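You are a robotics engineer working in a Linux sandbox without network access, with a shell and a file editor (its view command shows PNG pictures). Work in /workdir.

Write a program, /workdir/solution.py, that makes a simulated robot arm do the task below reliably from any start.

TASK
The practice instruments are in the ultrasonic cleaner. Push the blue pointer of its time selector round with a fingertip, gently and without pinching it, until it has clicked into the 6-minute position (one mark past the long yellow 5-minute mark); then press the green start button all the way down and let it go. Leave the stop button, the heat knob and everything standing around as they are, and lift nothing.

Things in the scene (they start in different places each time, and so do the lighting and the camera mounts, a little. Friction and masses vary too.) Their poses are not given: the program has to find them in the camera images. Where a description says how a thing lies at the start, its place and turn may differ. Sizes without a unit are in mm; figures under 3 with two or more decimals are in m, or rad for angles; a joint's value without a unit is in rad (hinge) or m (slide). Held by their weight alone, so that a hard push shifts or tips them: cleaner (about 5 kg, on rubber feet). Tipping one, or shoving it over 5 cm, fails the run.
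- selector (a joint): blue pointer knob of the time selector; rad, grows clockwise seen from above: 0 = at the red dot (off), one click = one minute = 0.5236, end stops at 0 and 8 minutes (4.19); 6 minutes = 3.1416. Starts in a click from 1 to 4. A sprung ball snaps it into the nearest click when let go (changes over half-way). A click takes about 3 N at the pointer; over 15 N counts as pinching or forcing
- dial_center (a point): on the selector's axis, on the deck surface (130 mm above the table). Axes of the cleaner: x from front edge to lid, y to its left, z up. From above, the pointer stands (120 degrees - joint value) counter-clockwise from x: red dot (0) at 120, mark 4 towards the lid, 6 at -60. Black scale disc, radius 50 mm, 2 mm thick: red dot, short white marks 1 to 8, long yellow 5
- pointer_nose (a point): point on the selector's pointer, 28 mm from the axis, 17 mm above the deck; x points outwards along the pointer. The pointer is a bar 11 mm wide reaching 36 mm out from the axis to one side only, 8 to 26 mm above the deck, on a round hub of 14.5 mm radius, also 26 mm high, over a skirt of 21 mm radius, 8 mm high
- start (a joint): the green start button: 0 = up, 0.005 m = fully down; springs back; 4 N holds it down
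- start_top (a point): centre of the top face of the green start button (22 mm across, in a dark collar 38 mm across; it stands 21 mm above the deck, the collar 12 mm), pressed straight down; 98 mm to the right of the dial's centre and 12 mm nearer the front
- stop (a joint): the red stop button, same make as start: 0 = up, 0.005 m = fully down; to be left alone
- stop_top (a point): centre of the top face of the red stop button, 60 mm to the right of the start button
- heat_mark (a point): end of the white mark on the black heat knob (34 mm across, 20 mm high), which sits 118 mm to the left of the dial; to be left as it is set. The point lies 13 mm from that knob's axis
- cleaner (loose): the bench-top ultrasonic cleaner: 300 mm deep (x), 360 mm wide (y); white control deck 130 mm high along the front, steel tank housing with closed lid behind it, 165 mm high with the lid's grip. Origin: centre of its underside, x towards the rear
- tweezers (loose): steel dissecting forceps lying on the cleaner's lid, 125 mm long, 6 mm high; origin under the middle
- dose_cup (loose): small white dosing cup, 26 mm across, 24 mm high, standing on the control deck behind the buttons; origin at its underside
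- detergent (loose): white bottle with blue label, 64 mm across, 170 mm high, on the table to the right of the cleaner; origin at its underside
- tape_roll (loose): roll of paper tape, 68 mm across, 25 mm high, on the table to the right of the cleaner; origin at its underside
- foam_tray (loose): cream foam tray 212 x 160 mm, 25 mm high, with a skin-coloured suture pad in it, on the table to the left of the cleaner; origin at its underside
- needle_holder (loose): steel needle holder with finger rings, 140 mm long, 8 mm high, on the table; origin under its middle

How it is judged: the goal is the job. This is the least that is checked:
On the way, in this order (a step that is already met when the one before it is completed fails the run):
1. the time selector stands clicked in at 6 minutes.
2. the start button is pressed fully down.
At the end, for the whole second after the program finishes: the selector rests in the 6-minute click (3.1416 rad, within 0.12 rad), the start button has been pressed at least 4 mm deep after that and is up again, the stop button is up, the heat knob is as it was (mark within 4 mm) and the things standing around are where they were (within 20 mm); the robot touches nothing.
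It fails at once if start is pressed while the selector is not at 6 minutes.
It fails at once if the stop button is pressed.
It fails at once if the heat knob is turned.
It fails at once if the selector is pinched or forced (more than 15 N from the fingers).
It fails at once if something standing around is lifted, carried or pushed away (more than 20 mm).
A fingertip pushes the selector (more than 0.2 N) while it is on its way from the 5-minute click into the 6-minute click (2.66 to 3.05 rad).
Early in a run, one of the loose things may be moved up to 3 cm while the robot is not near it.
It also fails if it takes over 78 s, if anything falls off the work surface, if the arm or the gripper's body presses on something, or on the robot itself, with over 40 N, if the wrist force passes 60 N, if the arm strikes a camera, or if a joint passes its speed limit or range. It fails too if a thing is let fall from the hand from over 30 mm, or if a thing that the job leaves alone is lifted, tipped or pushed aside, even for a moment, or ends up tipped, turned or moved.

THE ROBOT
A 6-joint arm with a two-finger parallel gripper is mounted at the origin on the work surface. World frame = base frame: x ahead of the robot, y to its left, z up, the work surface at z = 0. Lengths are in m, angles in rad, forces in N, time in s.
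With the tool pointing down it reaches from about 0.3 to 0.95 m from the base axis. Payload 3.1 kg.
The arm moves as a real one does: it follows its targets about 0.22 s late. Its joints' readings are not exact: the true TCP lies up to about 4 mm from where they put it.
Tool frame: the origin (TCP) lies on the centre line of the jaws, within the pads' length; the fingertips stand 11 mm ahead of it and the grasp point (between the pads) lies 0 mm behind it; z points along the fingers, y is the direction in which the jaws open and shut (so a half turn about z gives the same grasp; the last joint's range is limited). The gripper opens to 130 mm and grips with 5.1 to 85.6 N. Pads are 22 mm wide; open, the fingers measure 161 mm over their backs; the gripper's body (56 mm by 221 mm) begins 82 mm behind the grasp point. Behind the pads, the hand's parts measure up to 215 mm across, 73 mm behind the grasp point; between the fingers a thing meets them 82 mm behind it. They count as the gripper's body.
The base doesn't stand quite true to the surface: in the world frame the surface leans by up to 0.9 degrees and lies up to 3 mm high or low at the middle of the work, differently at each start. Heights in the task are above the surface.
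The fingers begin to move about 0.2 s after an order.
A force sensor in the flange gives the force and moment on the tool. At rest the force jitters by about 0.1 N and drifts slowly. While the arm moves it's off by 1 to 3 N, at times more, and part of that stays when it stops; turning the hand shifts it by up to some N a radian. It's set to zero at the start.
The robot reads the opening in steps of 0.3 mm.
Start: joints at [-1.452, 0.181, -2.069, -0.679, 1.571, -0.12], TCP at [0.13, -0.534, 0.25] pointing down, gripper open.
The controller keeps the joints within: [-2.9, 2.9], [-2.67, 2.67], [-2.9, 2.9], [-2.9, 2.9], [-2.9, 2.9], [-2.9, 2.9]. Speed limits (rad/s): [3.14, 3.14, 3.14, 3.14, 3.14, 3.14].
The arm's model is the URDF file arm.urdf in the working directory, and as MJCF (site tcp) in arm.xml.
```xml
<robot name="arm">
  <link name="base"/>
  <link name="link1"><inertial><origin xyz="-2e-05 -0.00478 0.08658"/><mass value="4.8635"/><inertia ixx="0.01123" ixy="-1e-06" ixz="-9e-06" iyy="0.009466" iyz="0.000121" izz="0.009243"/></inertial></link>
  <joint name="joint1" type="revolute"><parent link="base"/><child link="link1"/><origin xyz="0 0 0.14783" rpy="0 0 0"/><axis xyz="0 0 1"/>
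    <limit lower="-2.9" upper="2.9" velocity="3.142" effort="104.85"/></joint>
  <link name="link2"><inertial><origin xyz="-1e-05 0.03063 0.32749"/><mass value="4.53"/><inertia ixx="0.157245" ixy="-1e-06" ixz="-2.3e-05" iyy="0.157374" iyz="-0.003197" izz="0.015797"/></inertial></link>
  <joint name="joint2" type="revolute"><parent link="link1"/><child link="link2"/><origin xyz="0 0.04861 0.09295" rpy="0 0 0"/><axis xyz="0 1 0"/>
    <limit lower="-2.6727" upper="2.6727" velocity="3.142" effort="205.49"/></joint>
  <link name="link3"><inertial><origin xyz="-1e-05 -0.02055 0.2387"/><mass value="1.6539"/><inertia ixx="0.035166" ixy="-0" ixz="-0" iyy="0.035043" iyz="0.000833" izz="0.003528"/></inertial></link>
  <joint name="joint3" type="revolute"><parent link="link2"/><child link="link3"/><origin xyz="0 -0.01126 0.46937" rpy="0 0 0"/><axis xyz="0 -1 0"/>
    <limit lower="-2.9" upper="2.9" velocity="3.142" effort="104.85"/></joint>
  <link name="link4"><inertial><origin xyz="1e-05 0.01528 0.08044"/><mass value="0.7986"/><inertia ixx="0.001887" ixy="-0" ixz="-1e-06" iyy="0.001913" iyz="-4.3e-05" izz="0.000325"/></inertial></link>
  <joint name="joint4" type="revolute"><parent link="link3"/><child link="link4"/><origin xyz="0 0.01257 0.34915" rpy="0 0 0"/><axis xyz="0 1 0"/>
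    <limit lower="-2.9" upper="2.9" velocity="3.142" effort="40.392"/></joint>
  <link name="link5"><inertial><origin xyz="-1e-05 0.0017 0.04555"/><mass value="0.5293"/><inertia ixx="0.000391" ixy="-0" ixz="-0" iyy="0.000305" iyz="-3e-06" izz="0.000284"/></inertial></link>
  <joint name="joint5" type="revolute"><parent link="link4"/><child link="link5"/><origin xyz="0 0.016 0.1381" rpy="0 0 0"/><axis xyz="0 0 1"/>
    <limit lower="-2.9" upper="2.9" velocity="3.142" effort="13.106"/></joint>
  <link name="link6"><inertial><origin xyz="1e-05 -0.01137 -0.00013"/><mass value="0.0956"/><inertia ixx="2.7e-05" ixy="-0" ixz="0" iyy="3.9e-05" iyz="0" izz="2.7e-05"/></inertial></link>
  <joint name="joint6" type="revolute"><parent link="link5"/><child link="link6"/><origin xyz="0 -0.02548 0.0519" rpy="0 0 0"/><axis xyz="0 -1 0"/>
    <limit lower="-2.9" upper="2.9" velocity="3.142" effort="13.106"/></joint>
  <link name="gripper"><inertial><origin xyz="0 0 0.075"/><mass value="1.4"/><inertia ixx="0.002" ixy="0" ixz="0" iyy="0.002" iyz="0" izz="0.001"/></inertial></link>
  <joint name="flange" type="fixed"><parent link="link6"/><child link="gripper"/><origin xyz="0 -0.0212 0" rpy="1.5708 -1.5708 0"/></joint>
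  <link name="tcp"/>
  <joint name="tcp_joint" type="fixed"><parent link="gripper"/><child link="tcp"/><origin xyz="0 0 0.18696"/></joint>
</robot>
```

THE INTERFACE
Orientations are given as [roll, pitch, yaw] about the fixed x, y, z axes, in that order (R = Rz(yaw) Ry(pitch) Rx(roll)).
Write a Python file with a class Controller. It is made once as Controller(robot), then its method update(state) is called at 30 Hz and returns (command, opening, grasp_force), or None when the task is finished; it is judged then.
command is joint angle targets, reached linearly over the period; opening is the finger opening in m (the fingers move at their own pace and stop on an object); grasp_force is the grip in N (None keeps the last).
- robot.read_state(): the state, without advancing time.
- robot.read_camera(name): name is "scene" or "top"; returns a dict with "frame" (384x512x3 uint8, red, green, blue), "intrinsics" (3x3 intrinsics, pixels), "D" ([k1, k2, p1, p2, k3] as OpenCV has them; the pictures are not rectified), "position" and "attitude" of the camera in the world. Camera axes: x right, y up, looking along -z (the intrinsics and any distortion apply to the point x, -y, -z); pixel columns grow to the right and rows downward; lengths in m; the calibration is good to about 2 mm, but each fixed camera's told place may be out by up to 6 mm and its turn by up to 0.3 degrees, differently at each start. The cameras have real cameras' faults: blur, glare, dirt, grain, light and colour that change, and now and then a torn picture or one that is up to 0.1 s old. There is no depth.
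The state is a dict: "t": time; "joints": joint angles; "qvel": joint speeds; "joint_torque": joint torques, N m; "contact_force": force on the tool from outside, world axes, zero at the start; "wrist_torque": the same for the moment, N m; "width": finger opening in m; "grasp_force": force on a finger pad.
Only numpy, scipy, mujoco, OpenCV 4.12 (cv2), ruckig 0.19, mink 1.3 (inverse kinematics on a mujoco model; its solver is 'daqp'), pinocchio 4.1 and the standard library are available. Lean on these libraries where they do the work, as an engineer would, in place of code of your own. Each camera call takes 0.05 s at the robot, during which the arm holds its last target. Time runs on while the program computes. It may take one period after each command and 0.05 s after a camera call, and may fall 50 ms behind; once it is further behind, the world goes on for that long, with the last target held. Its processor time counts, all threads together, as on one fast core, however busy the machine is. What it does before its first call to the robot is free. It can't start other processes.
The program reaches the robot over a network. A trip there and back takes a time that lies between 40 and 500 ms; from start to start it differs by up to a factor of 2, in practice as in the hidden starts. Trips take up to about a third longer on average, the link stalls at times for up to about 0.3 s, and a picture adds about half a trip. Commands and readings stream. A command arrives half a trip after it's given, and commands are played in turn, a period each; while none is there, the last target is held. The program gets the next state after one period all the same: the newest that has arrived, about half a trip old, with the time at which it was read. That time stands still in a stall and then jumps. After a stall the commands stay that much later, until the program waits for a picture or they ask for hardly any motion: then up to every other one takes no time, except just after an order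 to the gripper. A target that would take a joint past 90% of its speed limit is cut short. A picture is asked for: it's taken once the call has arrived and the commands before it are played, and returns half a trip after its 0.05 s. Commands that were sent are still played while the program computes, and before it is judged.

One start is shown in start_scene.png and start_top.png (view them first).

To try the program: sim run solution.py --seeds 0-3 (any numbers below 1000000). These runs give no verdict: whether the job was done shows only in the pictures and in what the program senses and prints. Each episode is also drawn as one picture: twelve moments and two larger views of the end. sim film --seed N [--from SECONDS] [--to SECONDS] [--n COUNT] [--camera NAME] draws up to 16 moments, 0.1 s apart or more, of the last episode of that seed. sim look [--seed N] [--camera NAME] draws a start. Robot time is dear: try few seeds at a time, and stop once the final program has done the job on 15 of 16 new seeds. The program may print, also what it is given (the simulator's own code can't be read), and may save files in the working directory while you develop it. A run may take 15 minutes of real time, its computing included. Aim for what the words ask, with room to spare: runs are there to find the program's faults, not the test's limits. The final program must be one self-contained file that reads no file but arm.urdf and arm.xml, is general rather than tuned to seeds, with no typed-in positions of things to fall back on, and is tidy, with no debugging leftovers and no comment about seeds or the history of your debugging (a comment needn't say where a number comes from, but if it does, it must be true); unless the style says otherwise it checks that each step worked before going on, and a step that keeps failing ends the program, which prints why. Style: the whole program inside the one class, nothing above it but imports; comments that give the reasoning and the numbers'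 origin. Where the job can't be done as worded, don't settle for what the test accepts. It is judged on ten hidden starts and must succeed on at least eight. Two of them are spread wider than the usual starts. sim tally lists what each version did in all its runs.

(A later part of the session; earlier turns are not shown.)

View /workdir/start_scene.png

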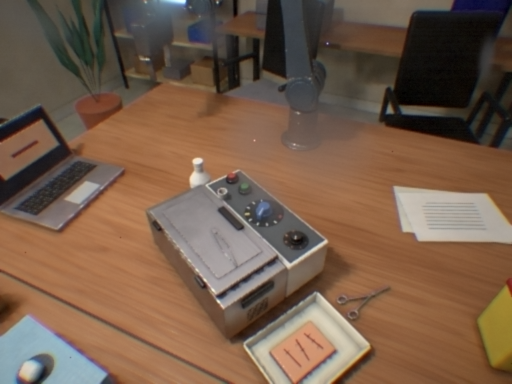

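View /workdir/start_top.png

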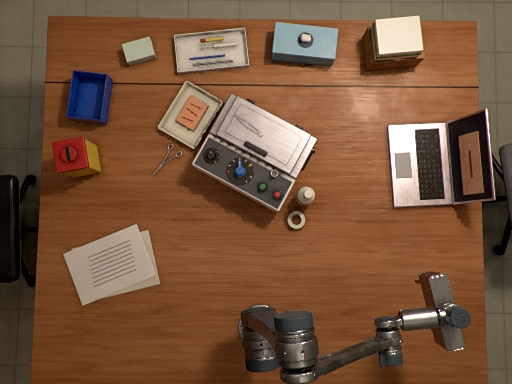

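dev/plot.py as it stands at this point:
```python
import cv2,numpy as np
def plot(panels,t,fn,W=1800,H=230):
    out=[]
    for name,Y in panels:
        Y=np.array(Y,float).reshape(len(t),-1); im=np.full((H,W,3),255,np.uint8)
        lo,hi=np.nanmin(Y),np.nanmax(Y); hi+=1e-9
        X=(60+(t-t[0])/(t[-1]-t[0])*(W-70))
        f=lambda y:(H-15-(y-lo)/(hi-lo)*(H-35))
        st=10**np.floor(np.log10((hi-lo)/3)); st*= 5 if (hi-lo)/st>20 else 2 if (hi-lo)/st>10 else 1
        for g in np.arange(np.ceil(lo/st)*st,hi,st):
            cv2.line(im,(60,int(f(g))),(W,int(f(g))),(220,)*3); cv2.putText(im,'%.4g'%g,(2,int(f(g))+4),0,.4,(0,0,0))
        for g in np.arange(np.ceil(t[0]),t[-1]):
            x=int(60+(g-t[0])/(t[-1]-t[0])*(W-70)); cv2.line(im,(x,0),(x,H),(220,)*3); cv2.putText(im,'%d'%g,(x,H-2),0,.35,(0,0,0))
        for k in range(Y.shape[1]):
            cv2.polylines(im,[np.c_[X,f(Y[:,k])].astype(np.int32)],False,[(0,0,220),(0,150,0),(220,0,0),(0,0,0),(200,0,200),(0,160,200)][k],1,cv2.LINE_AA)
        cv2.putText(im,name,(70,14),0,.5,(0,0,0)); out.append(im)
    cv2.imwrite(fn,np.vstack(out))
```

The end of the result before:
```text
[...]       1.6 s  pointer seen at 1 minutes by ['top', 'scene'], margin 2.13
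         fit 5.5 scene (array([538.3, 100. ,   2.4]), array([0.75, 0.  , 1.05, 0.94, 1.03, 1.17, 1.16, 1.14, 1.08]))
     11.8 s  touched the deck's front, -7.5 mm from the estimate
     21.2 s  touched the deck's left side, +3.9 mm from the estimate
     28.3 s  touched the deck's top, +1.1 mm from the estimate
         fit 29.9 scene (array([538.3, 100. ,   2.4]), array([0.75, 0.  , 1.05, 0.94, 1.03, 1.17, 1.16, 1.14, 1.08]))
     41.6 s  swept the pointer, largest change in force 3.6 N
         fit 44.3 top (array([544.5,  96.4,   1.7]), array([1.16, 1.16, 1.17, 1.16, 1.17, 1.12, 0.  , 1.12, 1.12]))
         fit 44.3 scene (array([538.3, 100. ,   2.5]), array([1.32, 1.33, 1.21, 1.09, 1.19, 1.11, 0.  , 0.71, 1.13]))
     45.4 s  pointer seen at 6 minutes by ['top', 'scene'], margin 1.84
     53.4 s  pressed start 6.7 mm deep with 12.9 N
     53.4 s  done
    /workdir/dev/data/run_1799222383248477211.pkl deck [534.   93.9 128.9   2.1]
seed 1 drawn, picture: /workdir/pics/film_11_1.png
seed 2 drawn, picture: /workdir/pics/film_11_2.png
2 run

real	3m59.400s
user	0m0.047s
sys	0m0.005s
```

```bash
cd /workdir; cat > dev/ana.py <<'E'
import sys,pickle,glob,numpy as np,cv2
sys.path.insert(0,'dev'); from plot import plot
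fn=sys.argv[1] if len(sys.argv)>1 else sorted(glob.glob('dev/data/run_*'))[-1]
log,cams,msgs=pickle.load(open(fn,'rb'))
t=np.array([l[0]['t'] for l in log]);F=np.array([l[0]['contact_force'] for l in log]);C=np.array([l[1] for l in log]);P=np.array([l[2] for l in log])
D=log[-1][4]; loc=((P[:,0]-D[0])+1j*(P[:,1]-D[1]))*np.exp(-1j*D[3])
plot([('F',F),('deck xy',np.c_[loc.real,loc.imag].clip(-.2,.25)*1000),('z',(np.c_[P[:,2],C[:,2]]-D[2])*1000),('q',[l[3] for l in log])],t,'/tmp/p.png')
ts=[m[0] for m in msgs if 'swept' in m[1]][0]
I=np.nonzero((t>ts-9)&(t<ts)&(P[:,2]-D[2]<.016))[0]
ang=P[I,3]-D[3]; k=(np.radians(120)-ang)/(np.pi/6)
Fc=(F[I,0]+1j*F[I,1]); Fc=(Fc-Fc[:10].mean())*np.exp(-1j*P[I,3])
a=cv2.imread('/tmp/p.png')
plot([('tangential,radial,z',np.c_[Fc.imag,Fc.real,F[I,2]]),('click',k)],t[I],'/tmp/p.png')
cv2.imwrite('/tmp/p.png',np.vstack([a,cv2.imread('/tmp/p.png')]))
E
python dev/ana.py
```

View /tmp/p.png

View /workdir/pics/film_11_2.png

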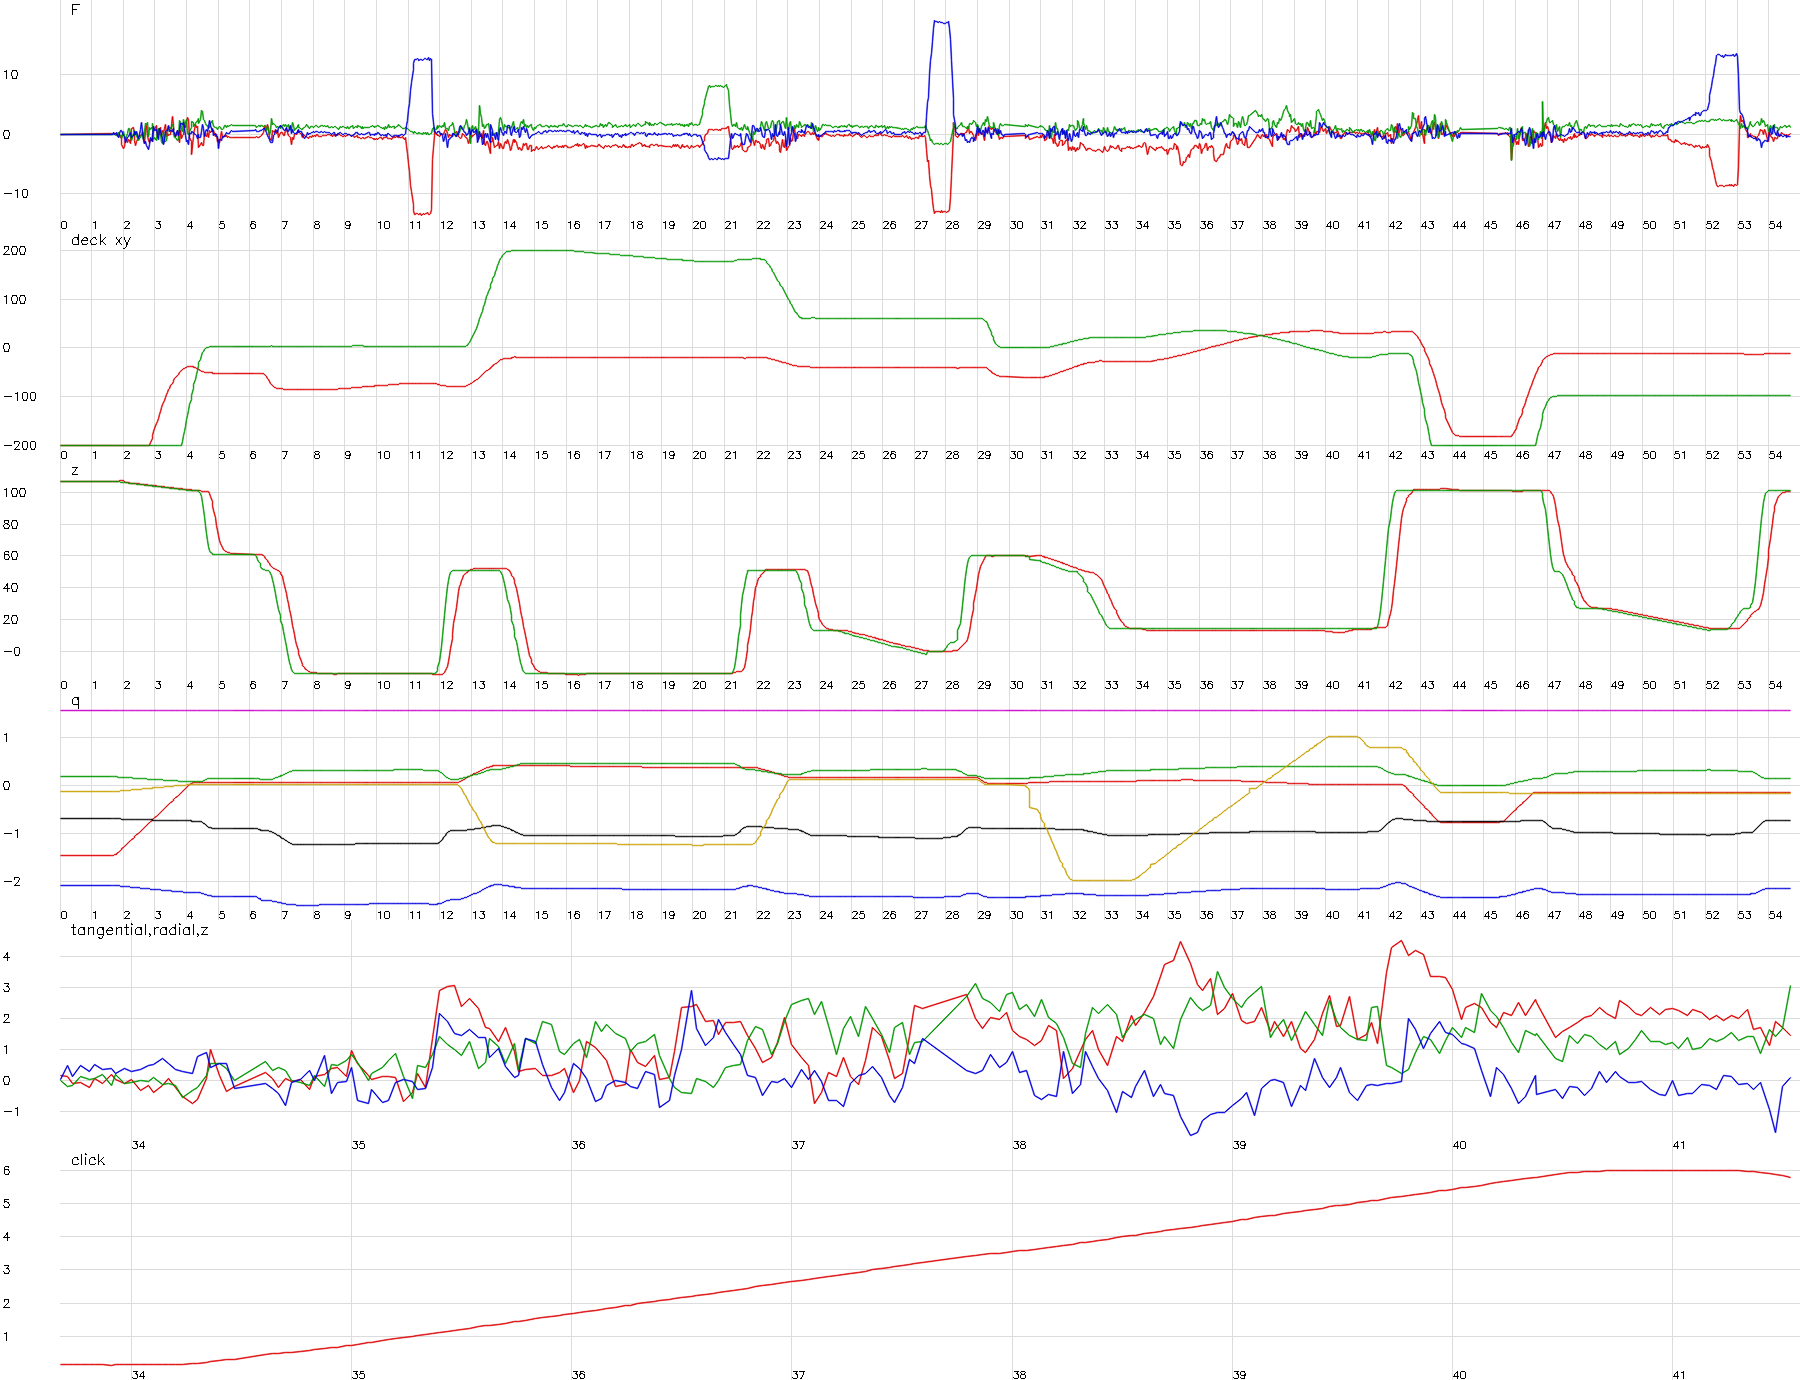

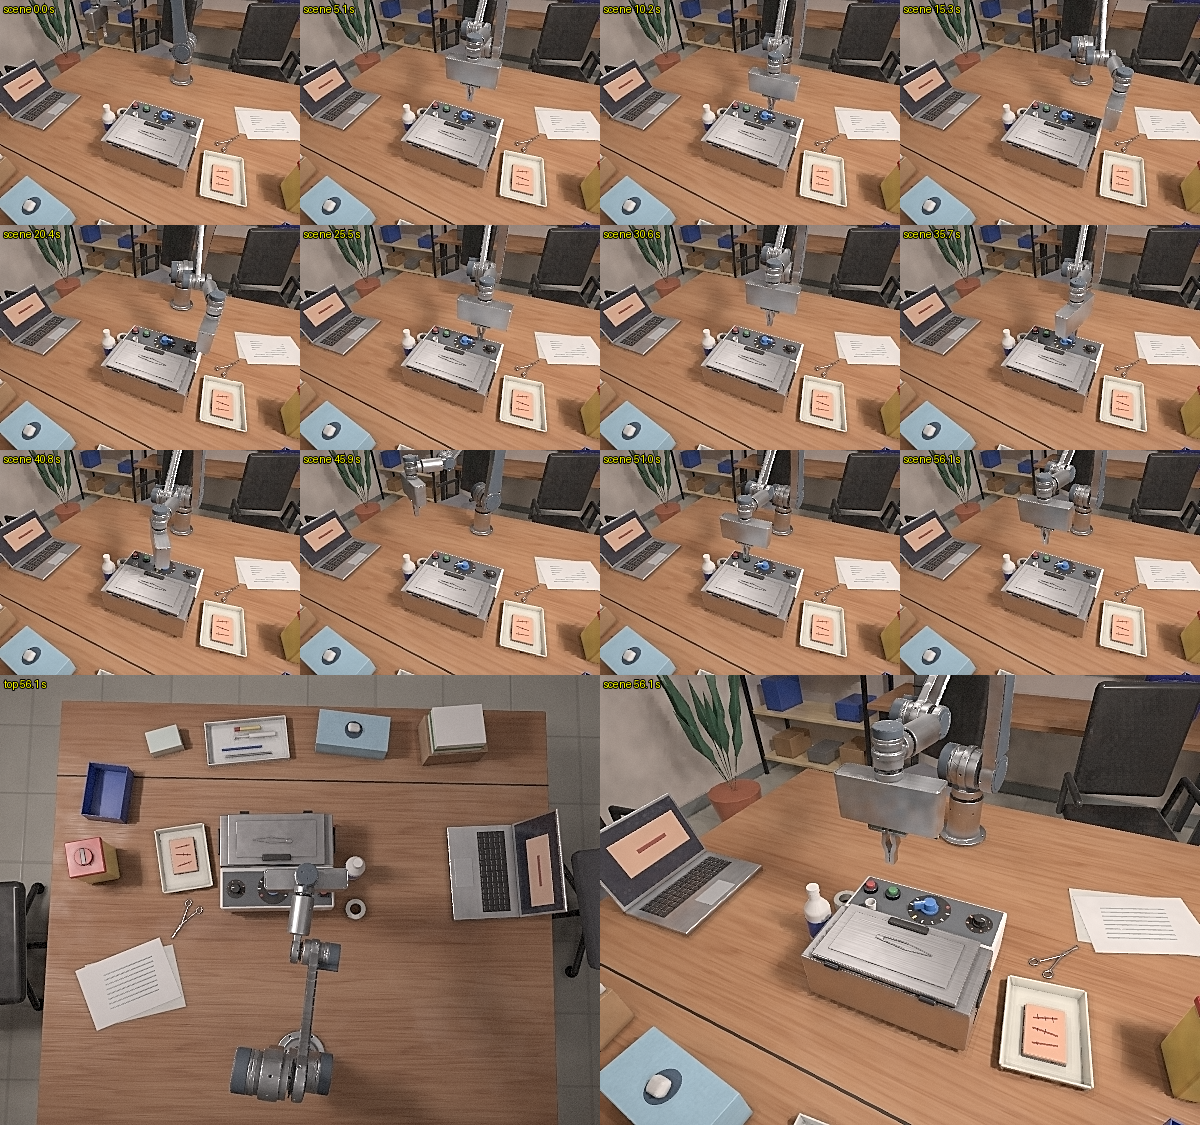

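```bash
cd /workdir; python - <<'E'
import pickle,glob,numpy as np
np.set_printoptions(suppress=True,linewidth=150)
log,cams,msgs=pickle.load(open(sorted(glob.glob('dev/data/run_*'))[-1],'rb'))
for a,b in ((10.7,12.1),(27.1,28.4),(50.5,53.4)):
  for l in log:
    if a<l[0]['t']<b: print(round(l[0]['t'],2),(l[1][:3]*1000).round(2),(l[2][:3]*1000).round(2),l[0]['contact_force'].round(1))
  print()
E
```

```text
10.71 [461.65  95.11 115.  ] [459.46  95.02 114.99] [-0.2  1.6 -0.2]
10.74 [461.84  95.12 115.  ] [459.64  95.05 114.99] [-0.5  1.5 -0.2]
10.79 [462.04  95.13 115.  ] [459.92  95.04 114.99] [-0.6  1.1 -0.1]
10.82 [462.24  95.13 115.  ] [460.05  95.05 114.99] [-0.4  1.   0. ]
10.84 [462.4   95.14 115.  ] [460.2   95.07 115.  ] [-0.7  1.  -0.2]
10.88 [462.6   95.15 115.  ] [460.45  95.08 115.  ] [-0.9  0.9 -0.1]
10.92 [462.8   95.16 115.  ] [460.62  95.08 114.99] [-0.6  1.   0.2]
10.95 [462.95  95.16 115.  ] [460.75  95.07 114.97] [-2.   0.9  1.4]
10.98 [461.19  95.09 115.  ] [460.76  95.08 114.91] [-3.2  1.   2.4]
11.03 [461.19  95.09 115.  ] [460.79  95.07 114.86] [-4.9  0.7  4.1]
11.05 [461.19  95.09 115.  ] [460.8   95.05 114.83] [-6.2  0.6  5.2]
11.09 [461.19  95.09 115.  ] [460.84  95.07 114.81] [-8.7  0.5  7.4]
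11.11 [461.19  95.09 115.  ] [460.84  95.05 114.8 ] [-9.7  0.5  8.7]
11.16 [461.19  95.09 115.  ] [460.85  95.05 114.76] [-11.9   0.3  10.8]
11.18 [461.19  95.09 115.  ] [460.88  95.05 114.77] [-12.8   0.1  11.9]
11.22 [461.19  95.09 115.  ] [460.87  95.06 114.75] [-13.6   0.4  12.5]
11.26 [461.19  95.09 115.  ] [460.88  95.05 114.76] [-13.4   0.2  12.7]
11.29 [461.19  95.09 115.  ] [460.88  95.07 114.76] [-13.4   0.2  12.7]
11.32 [461.19  95.09 115.  ] [460.87  95.06 114.75] [-13.5   0.1  12.6]
11.34 [461.19  95.09 115.  ] [460.89  95.07 114.77] [-13.5   0.2  12.4]
11.38 [461.19  95.09 115.  ] [460.87  95.05 114.75] [-13.4   0.1  12.5]
11.43 [461.17  95.09 115.  ] [460.87  95.05 114.75] [-13.6   0.1  12.6]
11.45 [461.06  95.09 115.  ] [460.86  95.06 114.74] [-13.5  -0.   12.4]
11.48 [460.77  95.08 115.  ] [460.86  95.06 114.74] [-13.3   0.2  12.6]
11.51 [460.22  95.06 115.  ] [460.86  95.05 114.74] [-13.5   0.2  12.7]
11.55 [459.45  95.03 115.  ] [460.87  95.06 114.76] [-13.4   0.3  12.7]
11.57 [458.55  95.   115.  ] [460.88  95.05 114.76] [-13.3  -0.   12.7]
11.62 [457.61  94.96 115.  ] [460.87  95.05 114.74] [-13.1   0.2  12.5]
11.65 [456.74  94.93 115.  ] [460.87  95.05 114.75] [-13.6  -0.   12.8]
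11.68 [456.01  94.9  115.  ] [460.86  95.06 114.74] [-13.5  -0.   12.5]
11.72 [455.52  94.88 115.  ] [460.88  95.06 114.76] [-13.3   0.1  12.7]
11.75 [455.28  94.87 115.  ] [460.88  95.06 114.75] [-12.8   0.2  12.5]
11.78 [455.2   94.87 115.  ] [460.79  95.07 114.6 ] [-4.2  1.   3.4]
11.82 [455.19  94.87 115.  ] [460.67  95.05 114.56] [-0.2  1.   0.5]
11.85 [455.19  94.87 115.06] [460.44  95.03 114.49] [0.5 0.9 0.5]
11.88 [455.19  94.87 115.49] [459.76  94.98 114.31] [-0.1  0.8  0.1]
11.92 [455.19  94.87 116.67] [458.98  94.94 114.22] [-0.3  1.4  0.3]
11.94 [455.19  94.87 118.89] [458.44  94.92 114.2 ] [0.  1.  0.4]
11.98 [455.19  94.87 122.22] [457.64  94.85 114.25] [-0.4  1.4  0.5]
12.02 [455.19  94.87 126.67] [457.08  94.82 114.28] [-0.3  1.3 -0. ]
12.05 [455.19  94.87 132.16] [456.67  94.79 114.38] [0.1 1.1 0.1]
12.08 [455.19  94.87 138.4 ] [456.3   94.76 114.5 ] [ 0.   1.5 -0.2]

27.12 [491.76 152.36 128.36] [491.77 152.35 130.56] [-0.7  1.1  0.1]
27.16 [491.76 152.36 128.16] [491.76 152.36 130.29] [-0.3  1.2  0.3]
27.18 [491.76 152.36 127.96] [491.76 152.34 130.15] [-0.4  1.2  0.3]
27.22 [491.76 152.36 127.76] [491.75 152.36 129.96] [-0.3  1.2 -0.1]
27.24 [491.76 152.36 127.63] [491.76 152.35 129.83] [-0.4  1.1 -0.2]
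27.29 [491.76 152.36 127.43] [491.76 152.35 129.56] [-0.5  1.1  0.2]
27.32 [491.76 152.36 127.24] [491.76 152.35 129.44] [-0.3  1.2  0.3]
27.36 [491.76 152.36 127.04] [491.76 152.35 129.22] [-0.6  1.5  0.3]
27.38 [491.76 152.36 126.98] [491.8  152.37 129.18] [-2.6  1.   3. ]
27.42 [491.76 152.36 128.7 ] [491.83 152.37 129.13] [-4.6  0.6  5.3]
27.44 [491.76 152.36 128.7 ] [491.9  152.39 129.13] [-4.5  0.2  6.1]
27.48 [491.76 152.36 128.7 ] [491.91 152.4  129.07] [-7.  -0.5 10. ]
27.52 [491.76 152.36 128.7 ] [491.93 152.4  129.04] [-8.7 -1.  12.4]
27.54 [491.76 152.36 128.7 ] [491.95 152.41 129.03] [-9.4 -0.9 13.5]
27.58 [491.76 152.36 128.7 ] [491.96 152.43 128.99] [-11.1  -1.3  15.6]
27.62 [491.76 152.36 128.7 ] [491.99 152.43 128.97] [-12.6  -1.6  17.8]
27.65 [491.76 152.36 128.7 ] [491.98 152.44 128.96] [-13.4  -1.7  19.2]
27.68 [491.76 152.36 128.7 ] [491.99 152.43 128.96] [-13.   -1.6  18.9]
27.72 [491.76 152.36 128.7 ] [491.99 152.42 128.95] [-13.1  -1.6  19. ]
27.75 [491.76 152.36 128.7 ] [491.98 152.43 128.94] [-13.1  -1.6  18.8]
27.78 [491.76 152.36 128.7 ] [491.99 152.43 128.95] [-13.1  -1.7  19. ]
27.82 [491.76 152.36 128.7 ] [491.99 152.43 128.96] [-13.1  -1.5  18.9]
27.86 [491.76 152.36 128.72] [491.99 152.43 128.95] [-12.9  -1.6  18.8]
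27.88 [491.76 152.36 128.83] [491.98 152.43 128.96] [-13.2  -1.8  18.8]
27.93 [491.76 152.36 129.12] [491.97 152.44 128.94] [-13.   -1.7  18.6]
27.96 [491.76 152.36 129.67] [491.99 152.44 128.95] [-13.   -1.6  18.7]
27.98 [491.76 152.36 130.44] [491.99 152.43 128.95] [-13.   -1.6  18.7]
28.02 [491.76 152.36 131.34] [491.97 152.44 128.92] [-13.1  -1.5  18.8]
28.04 [491.76 152.36 132.28] [491.99 152.42 128.96] [-13.   -1.8  18.8]
28.08 [491.76 152.36 133.16] [491.99 152.44 128.95] [-13.1  -1.6  18.9]
28.12 [491.76 152.36 133.88] [491.97 152.43 128.96] [-12.6  -1.4  17.8]
28.15 [491.76 152.36 134.38] [491.96 152.42 128.98] [-10.7  -1.2  15.9]
28.18 [491.76 152.36 134.62] [491.91 152.41 129.03] [-6.9 -0.4 12.4]
28.23 [491.76 152.36 134.7 ] [491.82 152.37 129.11] [0.3 1.1 6. ]
28.24 [491.76 152.36 134.7 ] [491.77 152.36 129.16] [2.  1.7 3.3]
28.29 [491.76 152.36 134.76] [491.2  152.24 129.21] [0.6 1.  1.4]
28.32 [491.76 152.36 135.2 ] [490.75 152.17 129.25] [-0.2  1.   0.5]
28.35 [491.76 152.36 136.37] [490.21 152.09 129.42] [-0.6  0.9  0.1]
28.36 [491.76 152.36 138.59] [490.17 152.06 129.53] [-0.6  1.1 -0.1]
28.36 [491.76 152.36 141.92] [490.17 152.06 129.53] [-0.6  1.1 -0.1]

50.53 [525.62  -4.48 148.35] [525.62  -4.49 149.74] [-0.3  1.5  0.4]
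50.58 [525.62  -4.48 148.21] [525.62  -4.49 149.57] [-0.4  1.7  0.5]
50.61 [525.62  -4.48 148.08] [525.62  -4.48 149.44] [-0.2  1.3  0.4]
50.65 [525.62  -4.48 147.95] [525.63  -4.49 149.28] [-0.2  1.   0.3]
50.67 [525.62  -4.48 147.81] [525.62  -4.49 149.16] [-0.3  1.  -0. ]
50.71 [525.62  -4.48 147.68] [525.63  -4.49 149.05] [-0.2  1.5  0. ]
50.75 [525.62  -4.48 147.55] [525.62  -4.48 148.87] [-0.2  1.5  0.1]
50.78 [525.62  -4.48 147.41] [525.64  -4.49 148.75] [-0.2  1.6  0.4]
50.81 [525.62  -4.48 147.28] [525.63  -4.49 148.65] [-0.1  1.6  0.3]
50.84 [525.62  -4.48 147.15] [525.65  -4.48 148.56] [-0.9  1.5  1.2]
50.88 [525.62  -4.48 147.01] [525.66  -4.49 148.46] [-0.8  1.6  1.2]
50.91 [525.62  -4.48 146.88] [525.67  -4.49 148.34] [-0.9  1.7  1.5]
50.94 [525.62  -4.48 146.75] [525.66  -4.47 148.2 ] [-1.2  1.7  1.5]
50.97 [525.62  -4.48 146.61] [525.67  -4.49 148.11] [-1.2  1.5  1.5]
51.02 [525.62  -4.48 146.48] [525.66  -4.48 147.9 ] [-1.3  1.6  1.6]
51.04 [525.62  -4.48 146.35] [525.67  -4.48 147.82] [-0.9  1.8  2. ]
51.08 [525.62  -4.48 146.21] [525.67  -4.48 147.65] [-1.3  1.8  1.8]
51.1 [525.62  -4.48 146.08] [525.66  -4.48 147.57] [-1.1  1.7  2. ]
51.14 [525.62  -4.48 145.95] [525.67  -4.48 147.41] [-1.2  1.7  2.1]
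51.18 [525.62  -4.48 145.81] [525.68  -4.48 147.25] [-1.5  2.   2.1]
51.22 [525.62  -4.48 145.68] [525.67  -4.47 147.09] [-1.6  2.   1.9]
51.25 [525.62  -4.48 145.55] [525.67  -4.48 146.96] [-1.7  2.1  2.1]
51.28 [525.62  -4.48 145.41] [525.68  -4.48 146.83] [-1.5  2.   2.2]
51.31 [525.62  -4.48 145.28] [525.66  -4.48 146.73] [-1.6  1.9  2.3]
51.34 [525.62  -4.48 145.15] [525.66  -4.47 146.59] [-1.3  1.9  2.3]
51.38 [525.62  -4.48 145.01] [525.67  -4.48 146.46] [-1.8  1.8  2.5]
51.41 [525.62  -4.48 144.88] [525.67  -4.47 146.33] [-1.6  2.   2.5]
51.45 [525.62  -4.48 144.75] [525.67  -4.47 146.15] [-1.7  1.9  2.6]
51.48 [525.62  -4.48 144.61] [525.67  -4.47 146.02] [-1.9  2.   2.9]
51.51 [525.62  -4.48 144.48] [525.68  -4.47 145.92] [-1.7  1.9  2.4]
51.53 [525.62  -4.48 144.35] [525.68  -4.49 145.83] [-1.7  1.9  2.8]
51.57 [525.62  -4.48 144.21] [525.67  -4.47 145.69] [-1.7  2.   3. ]
51.61 [525.62  -4.48 144.08] [525.67  -4.48 145.52] [-1.9  1.8  3.1]
51.64 [525.62  -4.48 143.95] [525.68  -4.47 145.39] [-2.2  1.8  3.3]
51.68 [525.62  -4.48 143.81] [525.69  -4.46 145.25] [-1.8  1.9  3.2]
51.7 [525.62  -4.48 143.68] [525.68  -4.47 145.16] [-1.8  1.9  3.6]
51.75 [525.62  -4.48 143.55] [525.67  -4.46 144.95] [-2.   2.1  3.4]
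51.77 [525.62  -4.48 143.41] [525.69  -4.47 144.86] [-2.   2.1  3.6]
51.81 [525.62  -4.48 143.28] [525.67  -4.46 144.73] [-1.9  2.4  3.2]
51.83 [525.62  -4.48 143.15] [525.68  -4.46 144.62] [-2.2  2.1  3.2]
51.88 [525.62  -4.48 143.01] [525.68  -4.47 144.46] [-2.4  2.3  3.7]
51.9 [525.62  -4.48 142.88] [525.68  -4.45 144.36] [-2.2  2.3  3.8]
51.95 [525.62  -4.48 142.75] [525.7   -4.45 144.17] [-2.2  2.1  3.9]
51.98 [525.62  -4.48 142.61] [525.69  -4.45 144.06] [-2.2  2.3  4. ]
52.01 [525.62  -4.48 142.48] [525.69  -4.45 143.93] [-2.1  2.3  4. ]
52.05 [525.62  -4.48 142.35] [525.7   -4.46 143.77] [-2.2  2.2  4.1]
52.08 [525.62  -4.48 142.21] [525.69  -4.46 143.67] [-1.8  2.2  4.1]
52.12 [525.62  -4.48 142.08] [525.69  -4.45 143.51] [-2.4  2.2  5.6]
52.14 [525.62  -4.48 141.95] [525.72  -4.46 143.49] [-3.5  2.2  6.5]
52.18 [525.62  -4.48 142.43] [525.76  -4.44 143.43] [-4.7  2.4  8.1]
52.22 [525.62  -4.48 142.43] [525.77  -4.45 143.39] [-5.7  2.5  9.2]
52.24 [525.62  -4.48 142.43] [525.8   -4.44 143.37] [-6.1  2.5  9.9]
52.28 [525.62  -4.48 142.43] [525.8   -4.45 143.32] [-7.   2.3 11.2]
52.31 [525.62  -4.48 142.43] [525.84  -4.45 143.31] [-7.8  2.4 11.9]
52.34 [525.62  -4.48 142.43] [525.85  -4.45 143.27] [-8.5  2.3 13.2]
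52.38 [525.62  -4.48 142.43] [525.85  -4.45 143.27] [-8.8  2.4 13.3]
52.41 [525.62  -4.48 142.43] [525.86  -4.44 143.27] [-8.8  2.4 13.3]
52.44 [525.62  -4.48 142.43] [525.86  -4.46 143.27] [-8.7  2.6 13.4]
52.48 [525.62  -4.48 142.43] [525.87  -4.44 143.28] [-8.7  2.5 13.2]
52.51 [525.62  -4.48 142.43] [525.85  -4.44 143.25] [-8.7  2.4 13.1]
52.54 [525.62  -4.48 142.43] [525.86  -4.44 143.28] [-8.6  2.3 13.2]
52.58 [525.62  -4.48 142.43] [525.87  -4.44 143.28] [-8.8  2.5 13. ]
52.61 [525.62  -4.48 142.44] [525.85  -4.45 143.27] [-8.8  2.3 13.1]
52.65 [525.62  -4.48 142.5 ] [525.85  -4.42 143.27] [-8.7  2.2 13.4]
52.68 [525.62  -4.48 142.68] [525.86  -4.46 143.27] [-8.7  2.3 13.3]
52.72 [525.62  -4.48 143.01] [525.86  -4.46 143.26] [-8.7  2.3 13.2]
52.75 [525.62  -4.48 143.51] [525.86  -4.44 143.26] [-8.6  2.5 13.3]
52.77 [525.62  -4.48 144.18] [525.86  -4.45 143.27] [-8.7  2.4 13.3]
52.82 [525.62  -4.48 145.  ] [525.85  -4.46 143.26] [-8.7  2.2 13.3]
52.84 [525.62  -4.48 145.94] [525.85  -4.44 143.26] [-8.5  2.4 13.3]
52.88 [525.62  -4.48 146.93] [525.86  -4.43 143.28] [-8.9  2.2 13.4]
52.91 [525.62  -4.48 147.93] [525.86  -4.45 143.27] [-8.5  2.2 13.2]
52.94 [525.62  -4.48 148.93] [525.85  -4.45 143.26] [-8.5  2.3 13.3]
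52.98 [525.62  -4.48 149.93] [525.86  -4.45 143.26] [-8.7  2.4 13.5]
53.01 [525.62  -4.48 150.93] [525.84  -4.44 143.25] [-8.4  2.2 13. ]
53.04 [525.62  -4.48 151.93] [525.77  -4.45 143.37] [-5.4  1.7  9.7]
53.08 [525.62  -4.48 152.9 ] [525.58  -4.44 143.52] [1.3 1.5 4.2]
53.11 [525.62  -4.48 153.79] [525.52  -4.42 143.74] [3.2 0.9 3.5]
53.14 [525.62  -4.48 154.54] [525.49  -4.44 144.26] [2.1 1.7 3.5]
53.17 [525.62  -4.48 155.13] [525.42  -4.42 144.91] [2.2 1.  3.1]
53.21 [525.62  -4.48 155.55] [525.3   -4.41 145.67] [1.9 1.4 2.6]
53.25 [525.62  -4.48 155.8 ] [525.09  -4.38 146.68] [1.6 1.1 1.9]
53.27 [525.62  -4.48 155.92] [524.93  -4.37 147.3 ] [0.8 1.1 1.1]
53.32 [525.62  -4.48 155.95] [524.71  -4.33 148.39] [0.2 1.1 0.8]
53.33 [525.62  -4.48 155.95] [524.6   -4.31 148.81] [-0.5  0.9  0.5]
53.38 [525.62  -4.48 156.01] [524.22  -4.24 149.71] [-0.6  1.2 -0.5]
```

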